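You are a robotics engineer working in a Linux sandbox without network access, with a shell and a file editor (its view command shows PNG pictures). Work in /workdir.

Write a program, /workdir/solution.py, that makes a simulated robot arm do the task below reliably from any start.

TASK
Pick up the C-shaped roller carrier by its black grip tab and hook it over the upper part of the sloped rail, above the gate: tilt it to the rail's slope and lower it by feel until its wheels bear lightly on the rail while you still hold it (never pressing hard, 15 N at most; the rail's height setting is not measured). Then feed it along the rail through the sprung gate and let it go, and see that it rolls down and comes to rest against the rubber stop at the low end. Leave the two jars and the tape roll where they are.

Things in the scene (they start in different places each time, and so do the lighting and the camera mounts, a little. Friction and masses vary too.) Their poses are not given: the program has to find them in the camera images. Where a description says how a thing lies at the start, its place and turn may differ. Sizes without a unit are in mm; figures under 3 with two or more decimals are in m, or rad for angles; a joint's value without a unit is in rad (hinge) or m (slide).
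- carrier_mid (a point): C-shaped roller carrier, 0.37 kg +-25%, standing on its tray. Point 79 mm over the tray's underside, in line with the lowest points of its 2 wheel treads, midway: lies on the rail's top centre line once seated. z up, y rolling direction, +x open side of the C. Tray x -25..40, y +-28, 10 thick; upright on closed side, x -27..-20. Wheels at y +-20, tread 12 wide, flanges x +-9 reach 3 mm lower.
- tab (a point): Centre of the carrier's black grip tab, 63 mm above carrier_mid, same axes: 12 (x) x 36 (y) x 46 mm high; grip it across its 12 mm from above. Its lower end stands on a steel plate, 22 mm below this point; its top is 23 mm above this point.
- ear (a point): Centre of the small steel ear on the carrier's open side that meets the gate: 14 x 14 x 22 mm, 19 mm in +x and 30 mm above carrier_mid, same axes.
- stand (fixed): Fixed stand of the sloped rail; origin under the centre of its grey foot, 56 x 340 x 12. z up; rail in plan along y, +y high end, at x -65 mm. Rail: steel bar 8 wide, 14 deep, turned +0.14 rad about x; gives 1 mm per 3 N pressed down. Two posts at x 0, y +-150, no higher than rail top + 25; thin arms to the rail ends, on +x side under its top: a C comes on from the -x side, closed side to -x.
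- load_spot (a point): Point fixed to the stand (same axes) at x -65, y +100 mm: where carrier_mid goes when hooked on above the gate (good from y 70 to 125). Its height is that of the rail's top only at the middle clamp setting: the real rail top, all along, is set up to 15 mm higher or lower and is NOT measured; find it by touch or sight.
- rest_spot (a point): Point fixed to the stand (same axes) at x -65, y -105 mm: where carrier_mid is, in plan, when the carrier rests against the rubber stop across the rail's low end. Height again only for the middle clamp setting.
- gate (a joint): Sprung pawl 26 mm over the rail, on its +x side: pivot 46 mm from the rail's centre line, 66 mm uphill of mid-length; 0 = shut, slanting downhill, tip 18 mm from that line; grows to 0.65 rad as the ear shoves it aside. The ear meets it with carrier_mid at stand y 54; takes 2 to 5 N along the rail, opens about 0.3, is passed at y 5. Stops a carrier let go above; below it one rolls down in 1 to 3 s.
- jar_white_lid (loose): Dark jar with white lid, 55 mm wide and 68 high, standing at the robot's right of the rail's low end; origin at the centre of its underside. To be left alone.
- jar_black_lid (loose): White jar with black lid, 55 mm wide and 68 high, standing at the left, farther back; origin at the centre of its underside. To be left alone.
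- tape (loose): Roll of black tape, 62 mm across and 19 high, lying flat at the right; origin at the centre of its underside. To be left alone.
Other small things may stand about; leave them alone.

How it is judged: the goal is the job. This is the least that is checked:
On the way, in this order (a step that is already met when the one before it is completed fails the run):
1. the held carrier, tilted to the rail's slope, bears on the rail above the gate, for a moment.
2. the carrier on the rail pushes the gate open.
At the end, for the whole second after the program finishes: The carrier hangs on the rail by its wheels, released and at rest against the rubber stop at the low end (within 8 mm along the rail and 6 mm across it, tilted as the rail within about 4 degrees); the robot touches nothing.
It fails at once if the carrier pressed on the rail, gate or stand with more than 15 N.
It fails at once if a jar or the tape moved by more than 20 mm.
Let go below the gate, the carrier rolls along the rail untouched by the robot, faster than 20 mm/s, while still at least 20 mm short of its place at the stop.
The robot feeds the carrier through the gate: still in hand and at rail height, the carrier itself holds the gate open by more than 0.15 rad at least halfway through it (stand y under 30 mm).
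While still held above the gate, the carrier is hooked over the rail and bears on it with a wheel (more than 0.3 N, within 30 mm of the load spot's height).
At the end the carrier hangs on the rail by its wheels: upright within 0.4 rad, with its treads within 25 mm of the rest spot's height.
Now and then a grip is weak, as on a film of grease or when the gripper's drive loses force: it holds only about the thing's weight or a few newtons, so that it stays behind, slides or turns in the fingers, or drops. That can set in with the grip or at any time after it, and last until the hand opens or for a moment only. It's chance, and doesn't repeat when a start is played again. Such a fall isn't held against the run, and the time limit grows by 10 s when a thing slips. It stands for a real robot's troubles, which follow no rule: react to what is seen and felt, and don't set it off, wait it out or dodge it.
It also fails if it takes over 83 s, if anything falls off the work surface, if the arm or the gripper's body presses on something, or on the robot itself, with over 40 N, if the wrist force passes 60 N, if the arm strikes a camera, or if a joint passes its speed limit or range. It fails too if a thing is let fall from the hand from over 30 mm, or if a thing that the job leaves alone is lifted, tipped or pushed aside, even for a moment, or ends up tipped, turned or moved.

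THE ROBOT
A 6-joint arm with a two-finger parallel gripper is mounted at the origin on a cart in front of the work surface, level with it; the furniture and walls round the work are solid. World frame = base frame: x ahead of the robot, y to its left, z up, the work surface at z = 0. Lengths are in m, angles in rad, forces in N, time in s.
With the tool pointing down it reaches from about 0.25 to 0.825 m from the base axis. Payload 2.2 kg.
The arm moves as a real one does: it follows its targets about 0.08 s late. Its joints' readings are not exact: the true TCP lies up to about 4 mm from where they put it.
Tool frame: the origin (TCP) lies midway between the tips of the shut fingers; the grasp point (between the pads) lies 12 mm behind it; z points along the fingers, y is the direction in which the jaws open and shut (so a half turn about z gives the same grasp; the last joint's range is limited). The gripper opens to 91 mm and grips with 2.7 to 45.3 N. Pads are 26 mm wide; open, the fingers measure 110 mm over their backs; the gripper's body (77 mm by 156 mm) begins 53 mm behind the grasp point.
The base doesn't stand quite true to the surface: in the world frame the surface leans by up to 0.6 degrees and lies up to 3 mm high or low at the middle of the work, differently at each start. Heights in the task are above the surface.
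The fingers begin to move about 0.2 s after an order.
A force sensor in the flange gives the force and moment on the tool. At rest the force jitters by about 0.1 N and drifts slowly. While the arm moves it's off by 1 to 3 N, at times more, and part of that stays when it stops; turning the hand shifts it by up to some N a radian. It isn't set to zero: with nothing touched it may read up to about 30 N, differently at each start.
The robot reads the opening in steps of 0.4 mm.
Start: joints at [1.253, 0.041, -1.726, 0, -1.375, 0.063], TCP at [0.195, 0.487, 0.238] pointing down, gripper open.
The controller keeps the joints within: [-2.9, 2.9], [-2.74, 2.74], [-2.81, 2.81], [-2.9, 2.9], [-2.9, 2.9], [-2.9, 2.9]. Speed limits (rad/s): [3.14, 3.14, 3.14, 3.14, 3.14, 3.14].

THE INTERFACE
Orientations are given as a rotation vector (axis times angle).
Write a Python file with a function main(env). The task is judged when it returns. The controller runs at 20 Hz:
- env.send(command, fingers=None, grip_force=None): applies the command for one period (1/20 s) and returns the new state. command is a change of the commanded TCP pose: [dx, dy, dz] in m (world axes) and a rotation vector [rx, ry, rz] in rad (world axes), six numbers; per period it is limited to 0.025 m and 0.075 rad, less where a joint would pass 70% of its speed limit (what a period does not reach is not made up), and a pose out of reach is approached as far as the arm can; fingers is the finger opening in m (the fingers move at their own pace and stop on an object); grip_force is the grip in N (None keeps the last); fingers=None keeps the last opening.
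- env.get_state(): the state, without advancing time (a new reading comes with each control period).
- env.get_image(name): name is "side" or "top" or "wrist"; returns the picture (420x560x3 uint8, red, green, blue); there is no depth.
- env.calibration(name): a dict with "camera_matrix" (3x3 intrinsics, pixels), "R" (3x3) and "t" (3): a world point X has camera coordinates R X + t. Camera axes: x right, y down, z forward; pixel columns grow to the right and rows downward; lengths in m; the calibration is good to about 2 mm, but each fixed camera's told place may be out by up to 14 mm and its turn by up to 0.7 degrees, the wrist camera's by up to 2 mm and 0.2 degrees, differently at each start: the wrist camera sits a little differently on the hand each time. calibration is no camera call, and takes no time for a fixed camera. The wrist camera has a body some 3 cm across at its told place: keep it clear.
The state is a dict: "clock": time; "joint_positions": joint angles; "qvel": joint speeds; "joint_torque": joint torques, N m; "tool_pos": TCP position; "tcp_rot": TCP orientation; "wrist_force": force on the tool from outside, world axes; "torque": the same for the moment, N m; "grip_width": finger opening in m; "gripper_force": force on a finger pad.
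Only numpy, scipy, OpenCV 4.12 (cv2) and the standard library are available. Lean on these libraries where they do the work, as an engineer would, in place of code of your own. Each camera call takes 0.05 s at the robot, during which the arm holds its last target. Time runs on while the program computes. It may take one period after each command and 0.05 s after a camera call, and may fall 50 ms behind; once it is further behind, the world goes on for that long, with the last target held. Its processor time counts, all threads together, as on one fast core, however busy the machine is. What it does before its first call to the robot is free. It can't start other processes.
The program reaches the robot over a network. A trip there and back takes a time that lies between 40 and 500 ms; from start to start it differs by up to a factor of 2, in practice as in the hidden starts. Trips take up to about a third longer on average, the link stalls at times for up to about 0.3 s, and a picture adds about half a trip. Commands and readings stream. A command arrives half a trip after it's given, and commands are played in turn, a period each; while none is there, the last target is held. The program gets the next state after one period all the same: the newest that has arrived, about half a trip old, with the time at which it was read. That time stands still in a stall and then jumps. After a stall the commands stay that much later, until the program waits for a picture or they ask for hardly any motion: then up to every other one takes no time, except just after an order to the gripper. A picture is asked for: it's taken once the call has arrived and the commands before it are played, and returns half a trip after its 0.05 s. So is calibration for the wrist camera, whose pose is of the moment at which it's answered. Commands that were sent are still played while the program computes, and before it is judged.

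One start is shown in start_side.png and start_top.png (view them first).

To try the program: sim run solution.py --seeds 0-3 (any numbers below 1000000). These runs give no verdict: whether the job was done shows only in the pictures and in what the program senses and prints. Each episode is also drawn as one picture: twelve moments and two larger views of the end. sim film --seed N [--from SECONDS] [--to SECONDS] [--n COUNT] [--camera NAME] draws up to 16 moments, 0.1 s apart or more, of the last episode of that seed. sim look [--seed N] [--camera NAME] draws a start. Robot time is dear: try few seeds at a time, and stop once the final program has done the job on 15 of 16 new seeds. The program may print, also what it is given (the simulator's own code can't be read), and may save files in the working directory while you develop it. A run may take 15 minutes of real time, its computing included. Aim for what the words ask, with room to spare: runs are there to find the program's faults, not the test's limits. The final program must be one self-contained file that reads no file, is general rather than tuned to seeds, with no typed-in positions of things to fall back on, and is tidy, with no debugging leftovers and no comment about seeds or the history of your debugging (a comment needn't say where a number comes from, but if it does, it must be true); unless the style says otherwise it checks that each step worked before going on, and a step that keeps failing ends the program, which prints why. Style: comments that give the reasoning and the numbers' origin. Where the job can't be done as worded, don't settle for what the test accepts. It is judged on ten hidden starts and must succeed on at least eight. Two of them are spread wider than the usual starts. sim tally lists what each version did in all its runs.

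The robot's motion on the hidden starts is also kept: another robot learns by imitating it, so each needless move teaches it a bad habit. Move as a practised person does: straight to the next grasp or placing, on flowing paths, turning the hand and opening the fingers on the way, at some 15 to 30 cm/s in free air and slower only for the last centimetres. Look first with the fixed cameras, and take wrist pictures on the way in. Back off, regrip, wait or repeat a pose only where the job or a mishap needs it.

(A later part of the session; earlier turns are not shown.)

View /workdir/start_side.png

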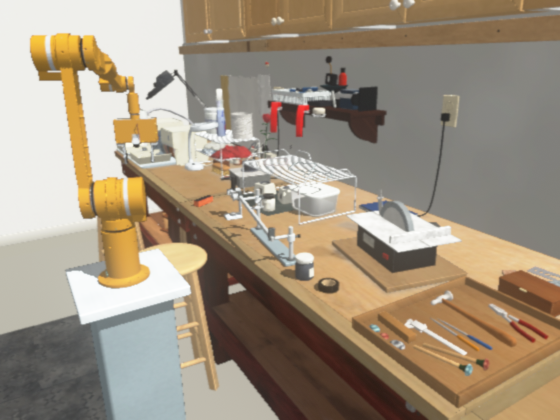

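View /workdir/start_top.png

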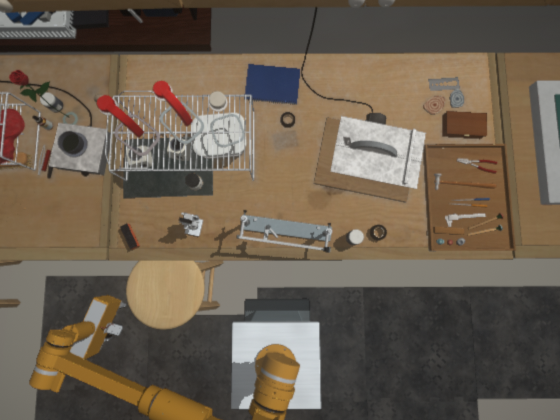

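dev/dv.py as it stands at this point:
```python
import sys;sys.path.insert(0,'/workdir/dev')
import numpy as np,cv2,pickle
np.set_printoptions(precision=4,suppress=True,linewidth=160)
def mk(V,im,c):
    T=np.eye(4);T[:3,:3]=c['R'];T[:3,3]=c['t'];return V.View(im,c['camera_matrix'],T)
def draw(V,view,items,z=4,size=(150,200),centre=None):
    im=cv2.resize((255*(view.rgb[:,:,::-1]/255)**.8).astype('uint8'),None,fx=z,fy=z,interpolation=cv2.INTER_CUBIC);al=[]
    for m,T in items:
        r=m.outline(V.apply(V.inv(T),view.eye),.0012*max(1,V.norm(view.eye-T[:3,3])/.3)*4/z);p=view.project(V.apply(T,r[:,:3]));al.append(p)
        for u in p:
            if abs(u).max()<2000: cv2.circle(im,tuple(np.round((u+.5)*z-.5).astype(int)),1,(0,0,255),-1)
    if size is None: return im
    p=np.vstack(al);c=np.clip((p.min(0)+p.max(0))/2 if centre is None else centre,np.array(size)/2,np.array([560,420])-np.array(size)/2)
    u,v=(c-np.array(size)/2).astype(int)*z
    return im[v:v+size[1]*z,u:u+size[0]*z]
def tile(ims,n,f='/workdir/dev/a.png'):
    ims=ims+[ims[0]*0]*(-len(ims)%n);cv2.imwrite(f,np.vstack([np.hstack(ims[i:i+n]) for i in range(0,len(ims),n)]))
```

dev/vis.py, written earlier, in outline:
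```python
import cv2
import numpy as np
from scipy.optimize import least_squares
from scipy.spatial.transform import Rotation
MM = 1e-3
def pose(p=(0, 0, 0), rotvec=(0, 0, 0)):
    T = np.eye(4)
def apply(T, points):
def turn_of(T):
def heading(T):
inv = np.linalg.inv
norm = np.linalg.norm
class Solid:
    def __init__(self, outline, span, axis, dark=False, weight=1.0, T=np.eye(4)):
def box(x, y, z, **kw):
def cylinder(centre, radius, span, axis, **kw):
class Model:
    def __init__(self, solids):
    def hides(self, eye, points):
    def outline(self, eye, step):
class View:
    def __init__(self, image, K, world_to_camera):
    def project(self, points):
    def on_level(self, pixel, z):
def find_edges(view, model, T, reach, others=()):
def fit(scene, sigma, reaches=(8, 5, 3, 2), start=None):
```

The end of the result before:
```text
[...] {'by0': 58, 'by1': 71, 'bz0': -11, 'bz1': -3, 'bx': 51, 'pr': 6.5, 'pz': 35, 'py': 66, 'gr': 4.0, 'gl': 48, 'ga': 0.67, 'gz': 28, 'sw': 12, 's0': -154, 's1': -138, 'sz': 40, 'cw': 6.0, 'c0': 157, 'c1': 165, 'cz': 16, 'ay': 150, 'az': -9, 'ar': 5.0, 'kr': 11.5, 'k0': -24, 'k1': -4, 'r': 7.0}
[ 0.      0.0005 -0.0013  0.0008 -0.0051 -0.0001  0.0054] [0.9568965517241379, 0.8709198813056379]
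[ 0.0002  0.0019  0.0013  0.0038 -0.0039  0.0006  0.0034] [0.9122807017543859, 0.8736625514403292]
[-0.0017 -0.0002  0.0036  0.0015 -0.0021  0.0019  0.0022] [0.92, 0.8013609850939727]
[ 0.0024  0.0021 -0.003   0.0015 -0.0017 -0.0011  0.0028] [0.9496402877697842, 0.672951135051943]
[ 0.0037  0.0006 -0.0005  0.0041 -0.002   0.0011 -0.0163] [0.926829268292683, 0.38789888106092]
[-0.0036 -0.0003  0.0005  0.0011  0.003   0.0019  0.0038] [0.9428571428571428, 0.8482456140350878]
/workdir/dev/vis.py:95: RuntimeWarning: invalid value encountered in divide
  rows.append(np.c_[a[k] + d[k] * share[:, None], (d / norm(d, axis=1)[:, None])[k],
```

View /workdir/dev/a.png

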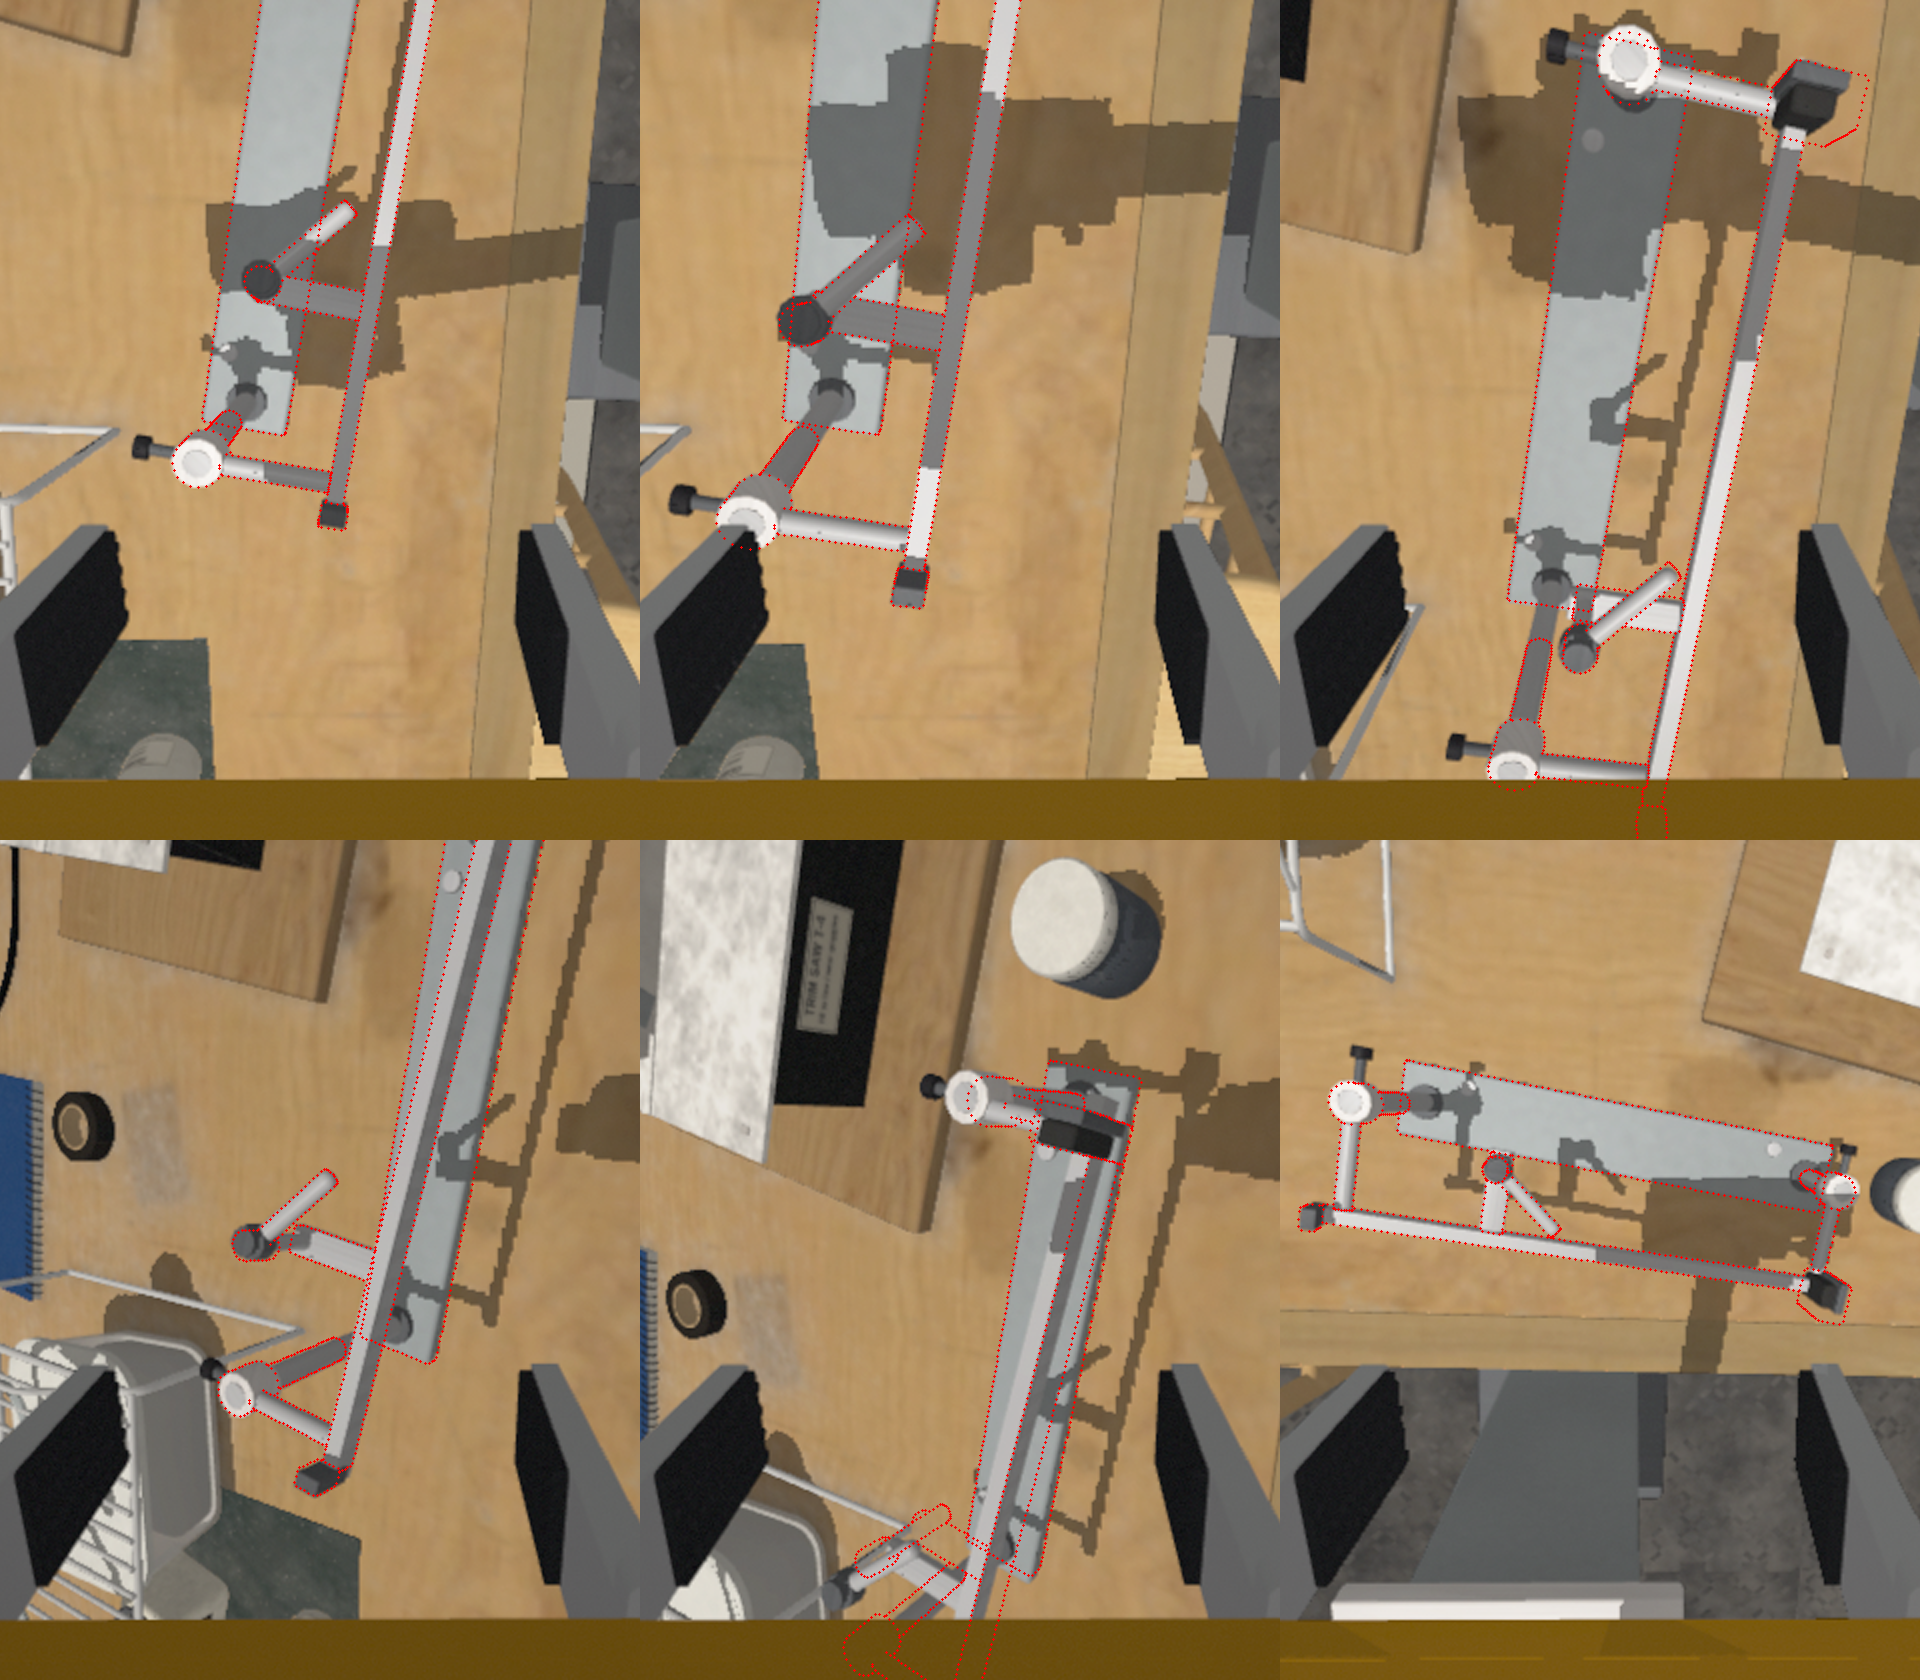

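```bash
cd /workdir/dev; cat > m4.py <<'E'
from dv import *
import vis as V
from vis import *
l,s=pickle.load(open('/workdir/dev/p1.pkl','rb'))
for x in l[25:62]: print('%.3f'%x['clock'],x['tool_pos']*1e3,x['wrist_force'],x['torque'])
for im,c,st in s:
    v=mk(V,im,c);T=inv(pose(st['tool_pos'],st['tcp_rot']))@inv(v.T);print(st['clock'],T[:3,3]*1e3,turn_of(T))
try:
    import matplotlib;print('mpl')
except Exception as e: print(e)
E
python3 m4.py
```

```text
1.433 [482.2538 473.6819 251.3131] [  7.6757  16.9973 -29.6022] [ 0.4942 -0.5254 -0.1728]
1.483 [495.2635 472.9947 251.7036] [  7.5739  17.7702 -29.2225] [ 0.4853 -0.5283 -0.1788]
1.533 [506.6502 472.4004 252.0405] [  6.6825  18.0001 -29.7764] [ 0.4951 -0.5188 -0.1723]
1.583 [516.3791 471.8785 252.3438] [  7.6752  18.1257 -29.2743] [ 0.4961 -0.5455 -0.1812]
1.633 [524.3417 471.4875 252.5492] [  7.4859  17.4196 -28.8886] [ 0.4934 -0.5361 -0.1767]
1.683 [530.6107 471.1905 252.7293] [  6.9484  17.6304 -29.5233] [ 0.4983 -0.5287 -0.1749]
1.733 [535.1545 470.9117 252.823 ] [  7.64    17.8834 -29.656 ] [ 0.5113 -0.5418 -0.1777]
1.783 [538.0953 470.6792 252.7287] [  6.4522  17.7821 -29.4823] [ 0.5105 -0.5239 -0.1738]
1.833 [539.7474 470.5456 252.4483] [  7.1095  17.5817 -29.5626] [ 0.5164 -0.5191 -0.1811]
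1.883 [540.364  470.4968 252.1398] [  7.0983  17.6584 -29.6327] [ 0.5115 -0.5107 -0.179 ]
1.933 [540.3811 470.4793 251.8827] [  7.0133  17.8672 -29.5258] [ 0.5217 -0.4906 -0.1872]
1.983 [540.3207 470.3807 251.7752] [  7.0405  17.6845 -29.6989] [ 0.5168 -0.5013 -0.1822]
2.033 [540.2631 470.3478 251.7291] [  7.0268  18.0302 -29.609 ] [ 0.5279 -0.4981 -0.1909]
2.242 [540.1705 470.2704 251.147 ] [  6.6382  17.8872 -29.5857] [ 0.5283 -0.4964 -0.1806]
2.292 [540.1648 470.2661 250.9991] [  6.4363  18.1909 -29.6725] [ 0.5327 -0.4947 -0.1866]
2.342 [540.181  470.2496 250.723 ] [  6.6623  17.7889 -29.4135] [ 0.5076 -0.4787 -0.186 ]
2.392 [541.5752 471.5995 248.1345] [  6.6937  17.391  -27.118 ] [ 0.5222 -0.4886 -0.1736]
2.442 [542.8446 472.8112 238.7812] [  7.2586  18.4732 -28.1517] [ 0.5324 -0.5241 -0.1775]
2.492 [542.603  472.6056 224.8708] [  6.4307  17.6804 -30.2276] [ 0.517  -0.5075 -0.1747]
2.542 [541.533  471.5641 212.1176] [  5.9542  17.5437 -31.2345] [ 0.5162 -0.4867 -0.1832]
2.592 [540.638  470.7641 204.7492] [  6.5387  17.5431 -31.1585] [ 0.5106 -0.4946 -0.1891]
2.642 [540.3523 470.8092 202.4579] [  7.0011  17.6347 -30.2473] [ 0.5185 -0.4939 -0.1781]
2.692 [540.636  471.1112 202.4413] [  6.9538  17.6418 -29.1326] [ 0.516  -0.5017 -0.1822]
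2.900 [540.5629 471.0499 201.4024] [  7.2286  17.426  -29.2894] [ 0.5191 -0.5014 -0.1859]
2.950 [540.3578 470.8605 200.9826] [  7.1491  17.665  -29.381 ] [ 0.5198 -0.5013 -0.1847]
3.000 [540.3756 470.8692 200.9312] [  7.1071  17.291  -28.359 ] [ 0.516  -0.5083 -0.1811]
3.050 [539.9558 470.2567 199.2957] [  7.472   16.7598 -29.6304] [ 0.4919 -0.527  -0.1847]
3.100 [539.4532 469.3321 197.9833] [  7.1449  16.6868 -29.5041] [ 0.4693 -0.5042 -0.1807]
3.150 [539.8231 470.781  197.4508] [  7.1863  16.2959 -30.0313] [ 0.5321 -0.5192 -0.17  ]
3.200 [540.3137 474.4748 197.0893] [  6.5897  16.0247 -29.8687] [ 0.6446 -0.5143 -0.1573]
3.250 [540.7387 479.7963 196.373 ] [  7.0915  16.4289 -29.6437] [ 0.7637 -0.5273 -0.1334]
3.300 [541.0097 486.0634 194.9827] [  6.9688  16.7575 -30.8752] [ 0.9067 -0.5246 -0.1214]
3.350 [541.1009 492.6117 192.9959] [  6.6741  16.397  -30.615 ] [ 1.0455 -0.5246 -0.1021]
3.400 [541.0315 498.6912 190.4729] [  6.3198  17.3626 -30.9498] [ 1.1673 -0.5058 -0.0862]
3.450 [540.8314 503.7064 187.6387] [  6.5783  17.8335 -31.0941] [ 1.2613 -0.5028 -0.0741]
3.500 [540.6393 507.25   185.0108] [  7.1694  18.105  -32.5671] [ 1.3231 -0.5125 -0.069 ]
3.550 [540.4836 509.1557 183.1424] [  6.869   17.2546 -32.7655] [ 1.3475 -0.5016 -0.0699]
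0.1333 [  85.0546   22.1018 -151.2628] [-0.2467 -0.2482  1.556 ]
2.1917 [  85.064    22.0979 -151.3134] [-0.2467 -0.2481  1.556 ]
2.85 [  85.0809   22.1355 -151.3787] [-0.2467 -0.248   1.556 ]
3.8583 [  85.0324   22.1324 -151.2617] [-0.2467 -0.2482  1.5561]
4.5667 [  85.0441   22.1199 -151.2658] [-0.2467 -0.2481  1.556 ]
5.9667 [  85.0442   22.1177 -151.2528] [-0.2467 -0.2482  1.556 ]
8.375 [  85.0583   22.1382 -151.2251] [-0.2467 -0.2482  1.556 ]
10.7833 [  85.0488   22.1096 -151.2472] [-0.2467 -0.2481  1.556 ]
11.4917 [  85.041    22.1244 -151.2584] [-0.2467 -0.2481  1.556 ]
12.7417 [  85.0418   22.1208 -151.267 ] [-0.2467 -0.2482  1.556 ]
14.0 [  85.086    22.139  -151.2379] [-0.2467 -0.2482  1.5561]
15.6083 [  85.0341   22.111  -151.263 ] [-0.2468 -0.2481  1.556 ]
16.2667 [  85.0558   22.1202 -151.2647] [-0.2467 -0.2481  1.556 ]
17.275 [  85.0575   22.1155 -151.2487] [-0.2467 -0.2481  1.556 ]
18.425 [  85.0457   22.1171 -151.2514] [-0.2467 -0.2481  1.556 ]
19.5333 [  85.0374   22.1787 -151.2183] [-0.2468 -0.2481  1.5561]
22.0417 [  85.0513   22.1279 -151.256 ] [-0.2467 -0.2481  1.556 ]
No module named 'matplotlib'
```

```bash
cd /workdir; mkdir -p dev/tops; for s in $(seq 0 59); do f=$(sim look --seed $s --camera top | awk '{print $2}'); mv $f dev/tops/$s.png; done; cat >> dev/vis.py <<'E'


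def material_maps(view):
    """Per pixel, from 0 to 1: light grey (steel, the foot) and black (the tab), against the wood."""
    log = np.log(cv2.GaussianBlur(view.rgb, (3, 3), 0) + 6)
    redness, brightness = log[..., 0] - log[..., 2], log.mean(2)
    wood = (redness > 0.35) & (redness < 1.1)
    if wood.sum() < 500:
        wood[:] = True
    grey = np.clip((np.median(redness[wood]) - 0.15 - redness) / 0.25, 0, 1)
    dark = np.clip((np.percentile(brightness[wood], 70) - 0.45 - brightness) / 0.4, 0, 1)
    return np.dstack([grey * (1 - dark), grey * dark]).astype(np.float32)


def template(view, parts, zoom):
    """Weights that score a material map for these (model, pose) parts, and their top left pixel."""
    solids = [(apply(T, s.corners), s.dark) for model, T in parts for s in model.solids]
    solids.sort(key=lambda s: -norm(s[0].mean(0) - view.eye))
    shapes = [view.project(corners) * zoom for corners, _ in solids]
    rim = max(2, round(9 * MM * view.K[0, 0] * zoom / norm(parts[0][1][:3, 3] - view.eye)))
    size = np.array(view.rgb.shape[1::-1]) * zoom
    low = np.clip(np.vstack(shapes).min(0), 0, size).astype(int) - rim - 1
    high = np.clip(np.vstack(shapes).max(0), 0, size).astype(int) + rim + 2
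    canvas = np.zeros((*(3 * (high - low))[::-1], 3), np.uint8)  # 3 x 3 samples a pixel
    for shape, (_, dark) in zip(shapes, solids):
        hull = cv2.convexHull(np.clip(3 * (shape - low) + 1, -3e4, 3e4).round().astype(np.int32))
        cv2.fillConvexPoly(canvas, hull, (0, 255, 255) if dark else (255, 0, 255))
    light, dark, body = cv2.split(cv2.resize(canvas, tuple(high - low), interpolation=cv2.INTER_AREA) / np.float32(255))
    ring = cv2.dilate(body, np.ones((2 * rim + 1,) * 2)) - body
    light, dark, ring = (a / (a.sum() + 3) for a in (light, dark, ring))
    return np.dstack([light - ring, 0.3 * (dark + light - ring)]), low


def search(view, maps, guesses, reach, zoom=1.0):
    """Slide each guess (a list of parts) up to `reach` m over the picture; best first: (score, parts)."""
    maps = cv2.resize(maps, None, fx=zoom, fy=zoom, interpolation=cv2.INTER_AREA)
    pad = 150
    maps = cv2.copyMakeBorder(maps, pad, pad, pad, pad, cv2.BORDER_CONSTANT)
    results = []
    for parts in guesses:
        anchor = parts[0][1][:3, 3]
        weights, low = template(view, parts, zoom)
        n = min(pad // 2, int(reach * view.K[0, 0] * zoom / norm(anchor - view.eye)) + 1)
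        u, v = low + pad - n
        window = maps[v:v + weights.shape[0] + 2 * n, u:u + weights.shape[1] + 2 * n]
        _, score, _, at = cv2.minMaxLoc(cv2.matchTemplate(window, weights, cv2.TM_CCORR))
        move = pose(view.on_level(view.project(anchor) + (np.array(at) - n) / zoom, anchor[2]) - anchor)
        results.append((score, [(model, move @ T) for model, T in parts]))
    return sorted(results, key=lambda r: -r[0])


SLOPE = 0.14
CARRIER = Model([
    box((-25, 40), (-28, 28), (-79, -69)),                    # tray
    box((-6, 6), (-18, 18), (41, 86), dark=True),             # tab
    box((12, 26), (-7, 7), (19, 41), weight=0.5),             # ear
    box((-27, -20), (-15, 15), (-69, 33), weight=0.3),        # upright
    box((-27, -20), (-31, 31), (5, 27), weight=0.2),          # axle bar
    box((-27, 13), (-15, 15), (33, 41), weight=0.3),          # plate under the tab
    *[cylinder((y, 13), 16, (-9, 9), 0, weight=0.3) for y in (-20, 20)]])  # wheels
FOOT = Model([box((-28, 28), (-170, 170), (0, 12))])
RAIL = Model([
    box((-4, 4), (-150, 157), (-14, 0)),                      # bar
    box((4, 52), (58, 72), (-11, -3), weight=0.5),            # gate's bracket
    cylinder((46, 66), 6.5, (20, 35), 2, weight=0.5),         # gate's hub
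    box((-6, 6), (157, 165), (0, 16), weight=0.5),            # cap on the high end
    box((-10, 10), (-154, -140), (0, 28), dark=True, weight=0),  # rubber stop
    *[part for y in (-150, 150) for T in [pose((0, y * MM, 0), (-SLOPE, 0, 0))] for part in (
        cylinder((0, -9), 5, (4, 54), 0, T=T, weight=0.5),        # arm
        cylinder((65, 0), 11.5, (-24, -3), 2, T=T, weight=0.3),   # clamp
        cylinder((65, 0), 7, (-100, -24), 2, T=T, weight=0))]])   # post
RAIL_HEIGHT = 0.15


def stand_parts(stand, height):
    return [(FOOT, stand), (RAIL, stand @ pose((-0.065, 0, height), (SLOPE, 0, 0)))]


def standing(x, y, yaw):
    return pose((x, y, 0.079), (0, 0, yaw))


def bench_grid(step):
    """Places on the work surface that the arm can reach."""
    return [(x, y) for x in np.arange(0.44, 0.8, step) for y in np.arange(-0.72, 0.8, step) if np.hypot(x, y) < 0.85]


def survey_stand(view, maps):
    guesses = [stand_parts(pose((x, y, 0), (0, 0, a)), RAIL_HEIGHT)
               for x, y in [(0.55, -0.2), (0.55, 0), (0.55, 0.2)] for a in np.arange(-0.7, 0.71, 0.07)]
    score, parts = search(view, maps, guesses, 0.18)[0]
    guesses = [stand_parts(parts[0][1] @ pose(rotvec=(0, 0, a)), RAIL_HEIGHT) for a in np.arange(-0.06, 0.061, 0.015)]
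    score, parts = search(view, maps, guesses, 0.02)[0]
    stand = parts[0][1]
    def scene(q):
        foot, rail = stand_parts(stand @ pose((q[0], q[1], 0), (0, 0, q[2])), RAIL_HEIGHT + q[3])
        return [(view, *foot, [rail]), (view, *rail, [])]
    q, shares = fit(scene, [0.005, 0.005, 0.03, 0.01], (2, 2))
    return score, stand @ pose((q[0], q[1], 0), (0, 0, q[2])), q[3], shares


def survey_carrier(view, maps):
    turns = np.arange(16) * np.pi / 8
    rough = search(view, maps, [[(CARRIER, standing(x, y, a))] for x, y in bench_grid(0.18) for a in turns[::2]], 0.1)
    places = []
    for _, [(_, T)] in rough:
        if len(places) < 4 and all(norm(T[:2, 3] - p) > 0.05 for p in places):
            places.append(T[:2, 3])
    return [search(view, maps, [[(CARRIER, standing(*p, a))] for a in np.arange(36) * np.pi / 18], 0.025)[0] for p in places]
E
cat > dev/t1.py <<'E'
from dv import *
import vis as V,glob,time
from vis import *
s,d=pickle.load(open(glob.glob('/workdir/dev/p0_*.pkl')[0],'rb'))
ims=[]
for k in range(60):
    v=mk(V,cv2.imread(f'/workdir/dev/tops/{k}.png')[:,:,::-1],d['top'][1]);t=time.time()
    m=material_maps(v);sc,S,h,sh=survey_stand(v,m);t1=time.time()
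    r=sorted(survey_carrier(v,m),key=lambda r:-r[0]);T=r[0][1][0][1]
    print(k,'%.2f %.2f'%(t1-t,time.time()-t1),'%.2f'%sc,S[:2,3],'%.3f %.3f'%(heading(S),h),np.round(sh,2),np.round([x[0] for x in r],2),T[:2,3],'%.2f'%(heading(T)%6.283-3.1416),apply(inv(S),T[:3,3])[:2])
    ims.append(draw(V,v,[(CARRIER,T)],z=5,size=(38,38)))
tile(ims,10)
E
cd dev; OMP_NUM_THREADS=1 python3 t1.py
```

View /workdir/dev/a.png

```text
0 1.09 1.96 0.92 [ 0.5792 -0.0889] -0.157 0.003 [0.91 0.81] [0.97 0.62 0.6  0.57] [0.5299 0.4825] -0.00 [-0.1378  0.5567]
1 1.13 1.95 0.86 [0.5771 0.0037] 0.153 -0.015 [0.86 0.8 ] [1.01 0.64 0.63 0.58] [0.5425 0.356 ] 1.05 [0.0195 0.3535]
2 1.21 1.89 0.92 [ 0.5209 -0.0574] -0.096 -0.003 [0.84 0.82] [0.97 0.65 0.62 0.62] [0.5374 0.3823] 0.52 [-0.0259  0.4393]
3 1.14 1.97 0.84 [0.5886 0.0665] 0.038 -0.015 [0.85 0.81] [0.94 0.64 0.62 0.6 ] [0.5197 0.4207] 0.52 [-0.0554  0.3566]
4 1.17 1.91 0.95 [0.5353 0.0433] -0.103 0.003 [0.92 0.83] [0.98 0.65 0.64 0.6 ] [0.4751 0.517 ] 2.62 [-0.1087  0.4649]
5 1.07 1.81 0.89 [ 0.5729 -0.0308] -0.053 -0.003 [0.78 0.77] [0.85 0.64 0.63 0.59] [0.5913 0.2331] -2.44 [0.0045 0.2644]
6 1.05 1.80 0.87 [0.5382 0.0104] -0.061 -0.001 [0.88 0.86] [0.89 0.62 0.62 0.6 ] [0.562  0.2801] -0.87 [0.0073 0.2706]
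7 1.07 1.82 0.84 [0.6323 0.0807] -0.069 -0.018 [0.91 0.8 ] [0.87 0.64 0.63 0.6 ] [0.5483 0.4502] -1.92 [-0.1093  0.3628]
8 1.07 1.81 0.88 [0.587 0.095] 0.105 0.011 [0.83 0.84] [0.93 0.62 0.59 0.56] [0.4715 0.3363] -2.79 [-0.0894  0.2521]
9 1.08 1.80 0.85 [0.6199 0.0663] 0.072 0.015 [0.84 0.79] [0.99 0.6  0.6  0.53] [0.461  0.3395] -2.79 [-0.139   0.2839]
10 1.07 1.82 0.89 [0.5887 0.0715] -0.082 -0.004 [0.81 0.8 ] [0.9  0.63 0.58 0.57] [0.4469 0.3391] -2.44 [-0.1633  0.2551]
11 1.08 1.82 0.88 [ 0.5061 -0.0127] -0.156 0.006 [0.89 0.81] [0.92 0.62 0.61 0.61] [0.4823 0.4001] -0.35 [-0.0875  0.4041]
12 1.09 1.84 0.85 [0.5399 0.1344] -0.127 -0.004 [0.81 0.83] [0.95 0.63 0.59 0.59] [0.5442 0.4725] 2.97 [-0.0387  0.3358]
13 1.07 1.85 0.79 [ 0.5476 -0.0195] -0.050 -0.014 [0.75 0.81] [0.89 0.61 0.61 0.61] [0.4646 0.3889] 0.35 [-0.1033  0.4038]
14 1.10 1.85 0.92 [ 0.5326 -0.0566] 0.126 0.011 [0.85 0.87] [0.96 0.63 0.62 0.61] [0.4263 0.264 ] -0.52 [-0.065   0.3314]
15 1.08 1.86 0.87 [ 0.584 -0.033] -0.133 0.006 [0.9  0.81] [0.86 0.63 0.61 0.59] [0.5587 0.3404] -2.79 [-0.0744  0.3668]
16 1.08 1.88 0.89 [0.5374 0.1283] -0.046 -0.000 [0.86 0.83] [0.99 0.64 0.61 0.6 ] [0.4613 0.4487] 2.27 [-0.0906  0.3165]
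17 1.12 2.09 0.81 [0.6003 0.0906] -0.021 -0.016 [0.88 0.78] [0.84 0.65 0.6  0.58] [0.6018 0.3416] 1.40 [-0.0038  0.251 ]
18 1.23 2.02 0.86 [0.5685 0.0632] -0.121 0.010 [0.76 0.84] [0.96 0.61 0.6  0.53] [0.4329 0.3282] -2.79 [-0.1666  0.2467]
19 1.19 1.97 0.83 [0.5245 0.1347] -0.116 -0.002 [0.78 0.83] [0.92 0.62 0.58 0.57] [0.5139 0.4975] 2.27 [-0.0524  0.3592]
20 1.15 1.87 0.85 [0.5458 0.0478] 0.028 -0.012 [0.8  0.81] [1.   0.64 0.6  0.56] [0.5106 0.3869] -1.57 [-0.0258  0.3399]
21 1.10 1.81 0.86 [0.6022 0.0588] -0.154 0.002 [0.79 0.8 ] [0.81 0.63 0.57 0.57] [0.5767 0.3587] 1.57 [-0.0713  0.2924]
22 1.09 1.82 0.86 [ 0.567  -0.0882] 0.030 -0.003 [0.84 0.77] [0.97 0.64 0.6  0.59] [0.5263 0.4646] 2.97 [-0.024   0.5538]
23 1.07 1.83 0.91 [ 0.5597 -0.0232] -0.148 0.002 [0.85 0.79] [0.99 0.63 0.62 0.55] [0.5986 0.4414] -2.97 [-0.03    0.4653]
24 1.06 1.83 0.78 [0.5763 0.0659] -0.002 -0.011 [0.88 0.81] [0.99 0.63 0.62 0.6 ] [0.539  0.3701] -0.35 [-0.0379  0.3042]
25 1.10 1.83 0.79 [ 0.5826 -0.0679] -0.061 -0.006 [0.89 0.7 ] [0.89 0.63 0.61 0.6 ] [0.5372 0.3185] 1.40 [-0.069   0.3829]
26 1.12 1.97 0.88 [ 0.5802 -0.0869] 0.060 0.010 [0.84 0.81] [0.95 0.63 0.58 0.57] [0.4402 0.4303] 1.75 [-0.1084  0.5247]
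27 1.13 2.06 0.89 [ 0.6212 -0.0193] -0.075 0.003 [0.84 0.85] [0.96 0.6  0.55 0.48] [0.5949 0.2403] -1.05 [-0.0457  0.2569]
28 1.10 1.94 0.91 [0.5354 0.0681] -0.121 -0.001 [0.87 0.83] [1.01 0.63 0.6  0.58] [0.5554 0.4185] 1.92 [-0.0224  0.3502]
29 1.13 1.81 0.86 [ 0.5591 -0.0823] -0.075 -0.003 [0.88 0.82] [0.96 0.63 0.62 0.58] [0.4894 0.4039] -0.00 [-0.1061  0.4795]
30 1.07 1.87 0.87 [ 0.6085 -0.0332] 0.006 0.007 [0.87 0.84] [0.97 0.61 0.58 0.58] [0.5214 0.2695] 2.27 [-0.0852  0.3032]
31 1.09 1.94 0.89 [ 0.5844 -0.1021] -0.019 0.007 [0.86 0.78] [0.9  0.6  0.59 0.59] [0.5071 0.248 ] -1.75 [-0.084   0.3485]
32 1.11 1.89 0.90 [0.5554 0.0123] -0.053 -0.000 [0.88 0.88] [0.97 0.66 0.65 0.57] [0.4785 0.3118] 1.05 [-0.0927  0.295 ]
33 1.10 1.85 0.86 [0.5367 0.0297] -0.068 0.003 [0.92 0.82] [1.01 0.62 0.62 0.6 ] [0.4293 0.3035] -1.57 [-0.1256  0.2659]
34 1.10 1.86 0.80 [0.5835 0.0681] 0.073 -0.012 [0.87 0.79] [0.9  0.64 0.61 0.59] [0.5732 0.3977] 1.92 [0.0139 0.3295]
35 1.11 1.84 0.84 [ 0.565  -0.0517] 0.126 -0.010 [0.88 0.8 ] [0.84 0.63 0.62 0.59] [0.5479 0.333 ] 0.87 [0.0315 0.3838]
36 1.14 1.87 0.85 [ 0.5093 -0.0902] -0.030 0.007 [0.69 0.82] [0.95 0.63 0.62 0.62] [0.4504 0.3287] 2.44 [-0.0715  0.4169]
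37 1.09 1.83 0.90 [ 0.5481 -0.0053] 0.040 -0.007 [0.88 0.82] [0.84 0.64 0.63 0.59] [0.5911 0.3698] -0.17 [0.058  0.3731]
38 1.13 1.88 0.84 [0.544 0.071] 0.034 0.014 [0.92 0.83] [0.95 0.63 0.63 0.61] [0.4789 0.4353] 2.09 [-0.0529  0.3662]
39 1.09 1.86 0.90 [0.5611 0.0944] -0.042 -0.007 [0.9  0.83] [0.94 0.64 0.6  0.6 ] [0.5211 0.3483] 2.79 [-0.0507  0.252 ]
40 1.13 1.79 0.87 [ 0.6128 -0.0224] -0.158 0.012 [0.88 0.89] [0.94 0.62 0.62 0.59] [0.5407 0.3186] 1.75 [-0.1248  0.3254]
41 1.06 1.84 0.84 [ 0.4965 -0.0096] 0.085 0.005 [0.8  0.92] [0.93 0.63 0.6  0.57] [0.5068 0.3267] -2.09 [0.039  0.3342]
42 1.09 1.81 0.83 [0.5206 0.0744] 0.025 0.003 [0.77 0.79] [0.89 0.63 0.61 0.6 ] [0.4858 0.3861] -0.00 [-0.0271  0.3124]
43 1.07 1.82 0.87 [ 0.6053 -0.1003] 0.123 -0.009 [0.92 0.83] [0.99 0.63 0.61 0.58] [0.5108 0.2763] 2.62 [-0.0478  0.3854]
44 1.08 1.82 0.88 [0.5144 0.0658] 0.151 -0.009 [0.9  0.83] [1.05 0.62 0.61 0.59] [0.4966 0.443 ] 2.09 [0.039  0.3756]
45 1.07 1.80 0.89 [ 0.5052 -0.0531] 0.102 0.002 [0.87 0.8 ] [1.01 0.63 0.61 0.61] [0.5105 0.3657] 0.87 [0.0478 0.4161]
46 1.09 1.82 0.92 [ 0.5589 -0.0015] 0.048 0.010 [0.91 0.87] [1.   0.66 0.62 0.6 ] [0.5071 0.408 ] 0.35 [-0.032   0.4116]
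47 1.07 1.83 0.91 [ 0.5658 -0.0774] -0.091 0.006 [0.84 0.87] [1.   0.63 0.62 0.61] [0.5515 0.3473] 1.92 [-0.0526  0.4216]
48 1.10 1.85 0.90 [ 0.5847 -0.019 ] 0.076 0.005 [0.84 0.76] [1.   0.63 0.62 0.57] [0.4961 0.4755] 0.87 [-0.051   0.4999]
49 1.09 1.86 0.85 [0.6128 0.0493] 0.006 0.010 [0.87 0.77] [0.86 0.62 0.59 0.55] [0.5102 0.4584] -1.92 [-0.1001  0.4098]
50 1.08 1.85 0.87 [0.5373 0.0742] 0.123 -0.009 [0.9  0.79] [0.93 0.62 0.62 0.6 ] [0.4893 0.3897] 2.97 [-0.0089  0.3191]
51 1.09 1.82 0.97 [0.5428 0.0449] -0.105 0.002 [0.9  0.87] [0.98 0.64 0.64 0.59] [0.5283 0.3733] -2.97 [-0.0489  0.3251]
52 1.08 1.83 0.89 [0.5669 0.0337] -0.145 0.001 [0.9  0.81] [1.03 0.63 0.61 0.59] [0.4997 0.4863] 1.92 [-0.132   0.4381]
53 1.07 1.84 0.89 [ 0.5631 -0.0663] 0.112 -0.004 [0.84 0.82] [1.02 0.63 0.62 0.6 ] [0.5549 0.4622] 0.35 [0.0508 0.5262]
54 1.11 1.83 0.83 [0.5735 0.0289] 0.015 -0.005 [0.81 0.77] [0.87 0.61 0.61 0.57] [0.4539 0.3358] -0.70 [-0.1148  0.3087]
55 1.10 1.83 0.90 [0.5819 0.0611] -0.066 0.008 [0.83 0.79] [0.9  0.62 0.6  0.59] [0.461  0.3466] -1.75 [-0.1395  0.2768]
56 1.09 1.84 0.90 [0.5893 0.016 ] 0.090 -0.000 [0.87 0.77] [0.98 0.62 0.6  0.58] [0.5389 0.3524] -1.57 [-0.0201  0.3396]
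57 1.10 1.84 0.90 [ 0.559  -0.0724] -0.054 0.007 [0.8  0.83] [0.99 0.62 0.61 0.6 ] [0.5263 0.2722] -0.87 [-0.0511  0.3424]
58 1.07 1.85 0.83 [0.5255 0.0229] -0.095 -0.004 [0.85 0.88] [0.89 0.62 0.6  0.55] [0.58   0.2911] 2.79 [0.0287 0.2722]
59 1.09 1.84 0.89 [0.5507 0.0032] -0.025 -0.003 [0.84 0.81] [0.96 0.63 0.61 0.57] [0.5103 0.3197] 0.70 [-0.0483  0.3154]
```

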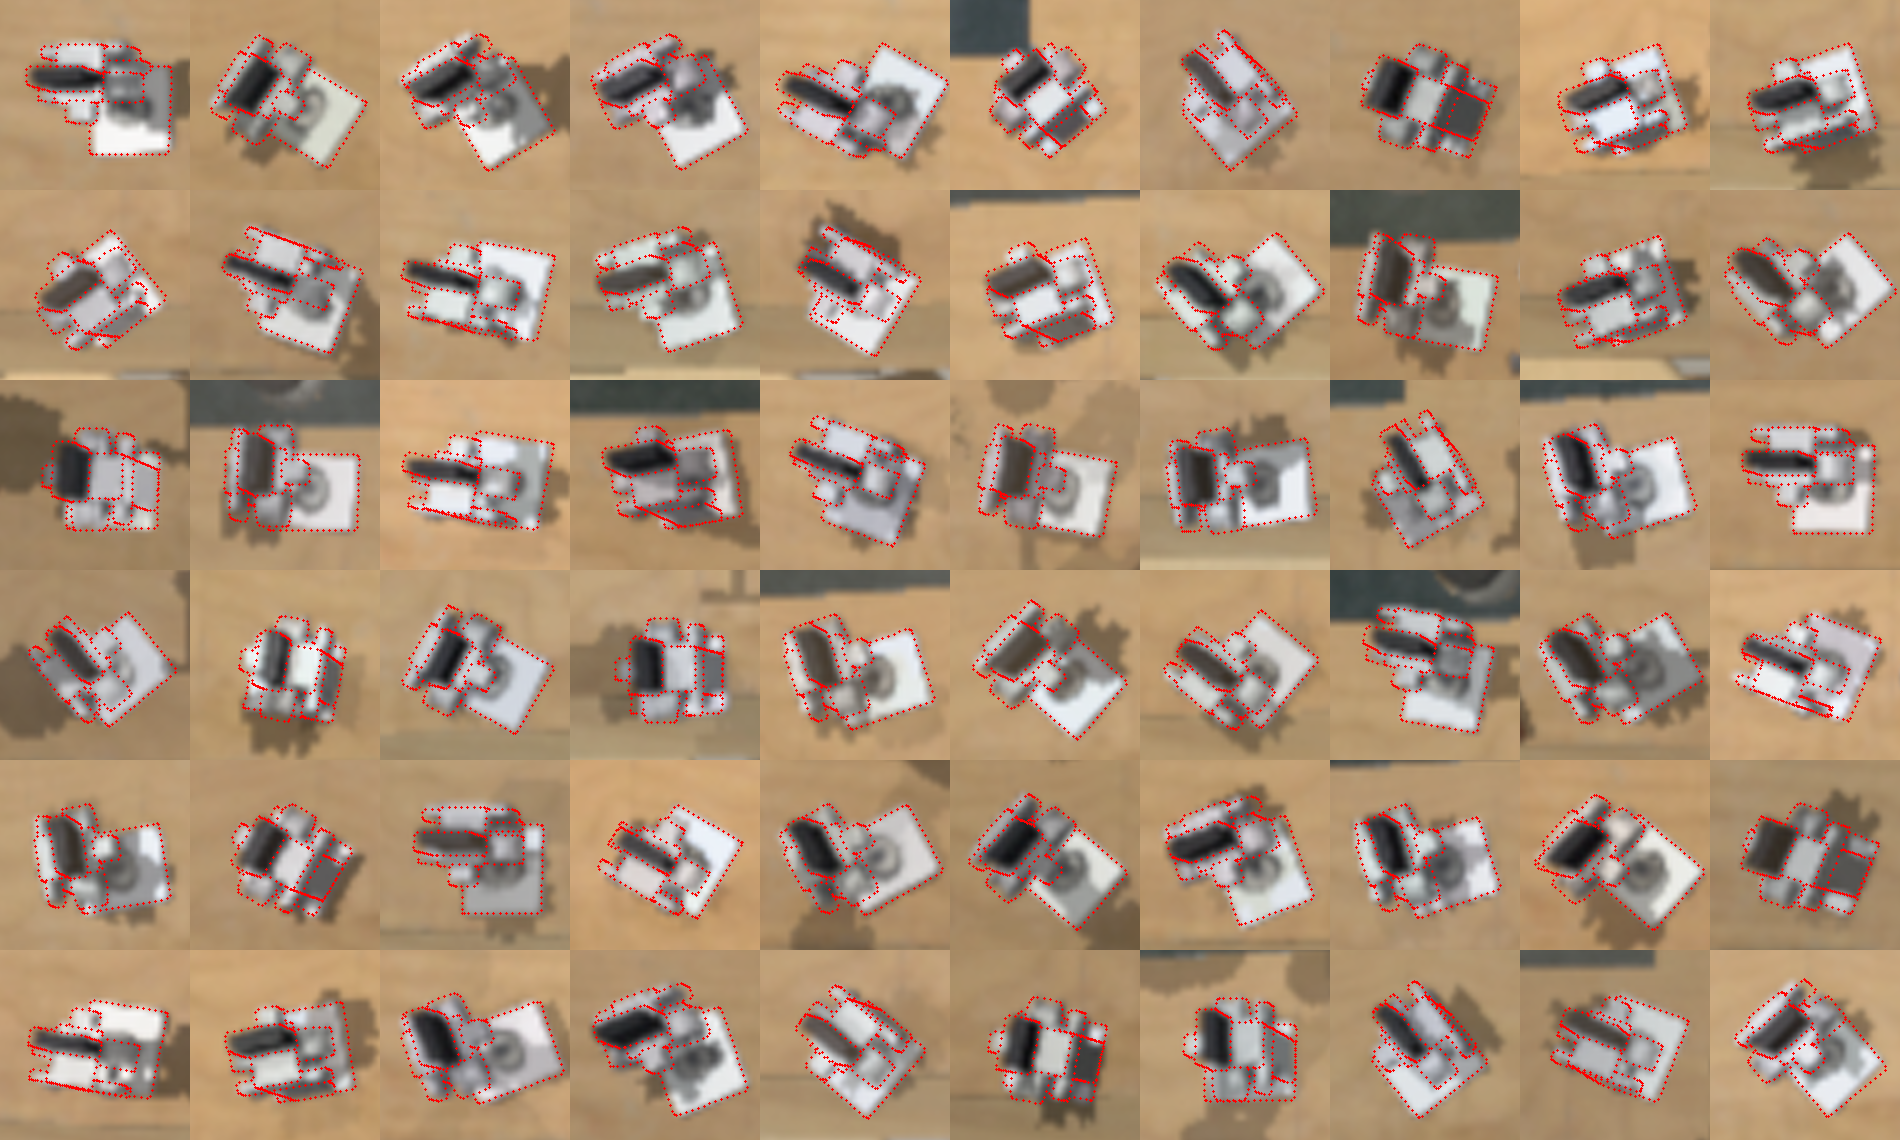

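```bash
cd /workdir/dev; cat > prof.py <<'E'
from dv import *
import glob,cProfile,pstats
import vis as V
from vis import *
cv2.setNumThreads(1)
s,d=pickle.load(open(glob.glob('/workdir/dev/p0_*.pkl')[0],'rb'))
v=mk(V,*d['top']);m=material_maps(v)
cProfile.run('survey_stand(v,m);survey_carrier(v,m)','/tmp/p');pstats.Stats('/tmp/p').sort_stats('tottime').print_stats(10)
E
OMP_NUM_THREADS=1 python3 prof.py | tail -18
```

```text
         178217 function calls in 3.076 seconds

   Ordered by: internal time
   List reduced from 149 to 10 due to restriction <10>

   ncalls  tottime  percall  cumtime  percall filename:lineno(function)
      368    2.568    0.007    2.568    0.007 {matchTemplate}
      368    0.069    0.000    0.349    0.001 /workdir/dev/vis.py:196(template)
     6908    0.042    0.000    0.044    0.000 /workdir/dev/vis.py:17(apply)
      835    0.028    0.000    0.028    0.000 {Rodrigues}
     3634    0.027    0.000    0.053    0.000 /workdir/dev/vis.py:110(project)
      368    0.025    0.000    0.025    0.000 {split}
        7    0.025    0.004    0.025    0.004 {copyMakeBorder}
     5190    0.020    0.000    0.020    0.000 {method 'reduce' of 'numpy.ufunc' objects}
      375    0.019    0.000    0.019    0.000 {resize}
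        7    0.019    0.003    3.035    0.434 /workdir/dev/vis.py:215(search)
```

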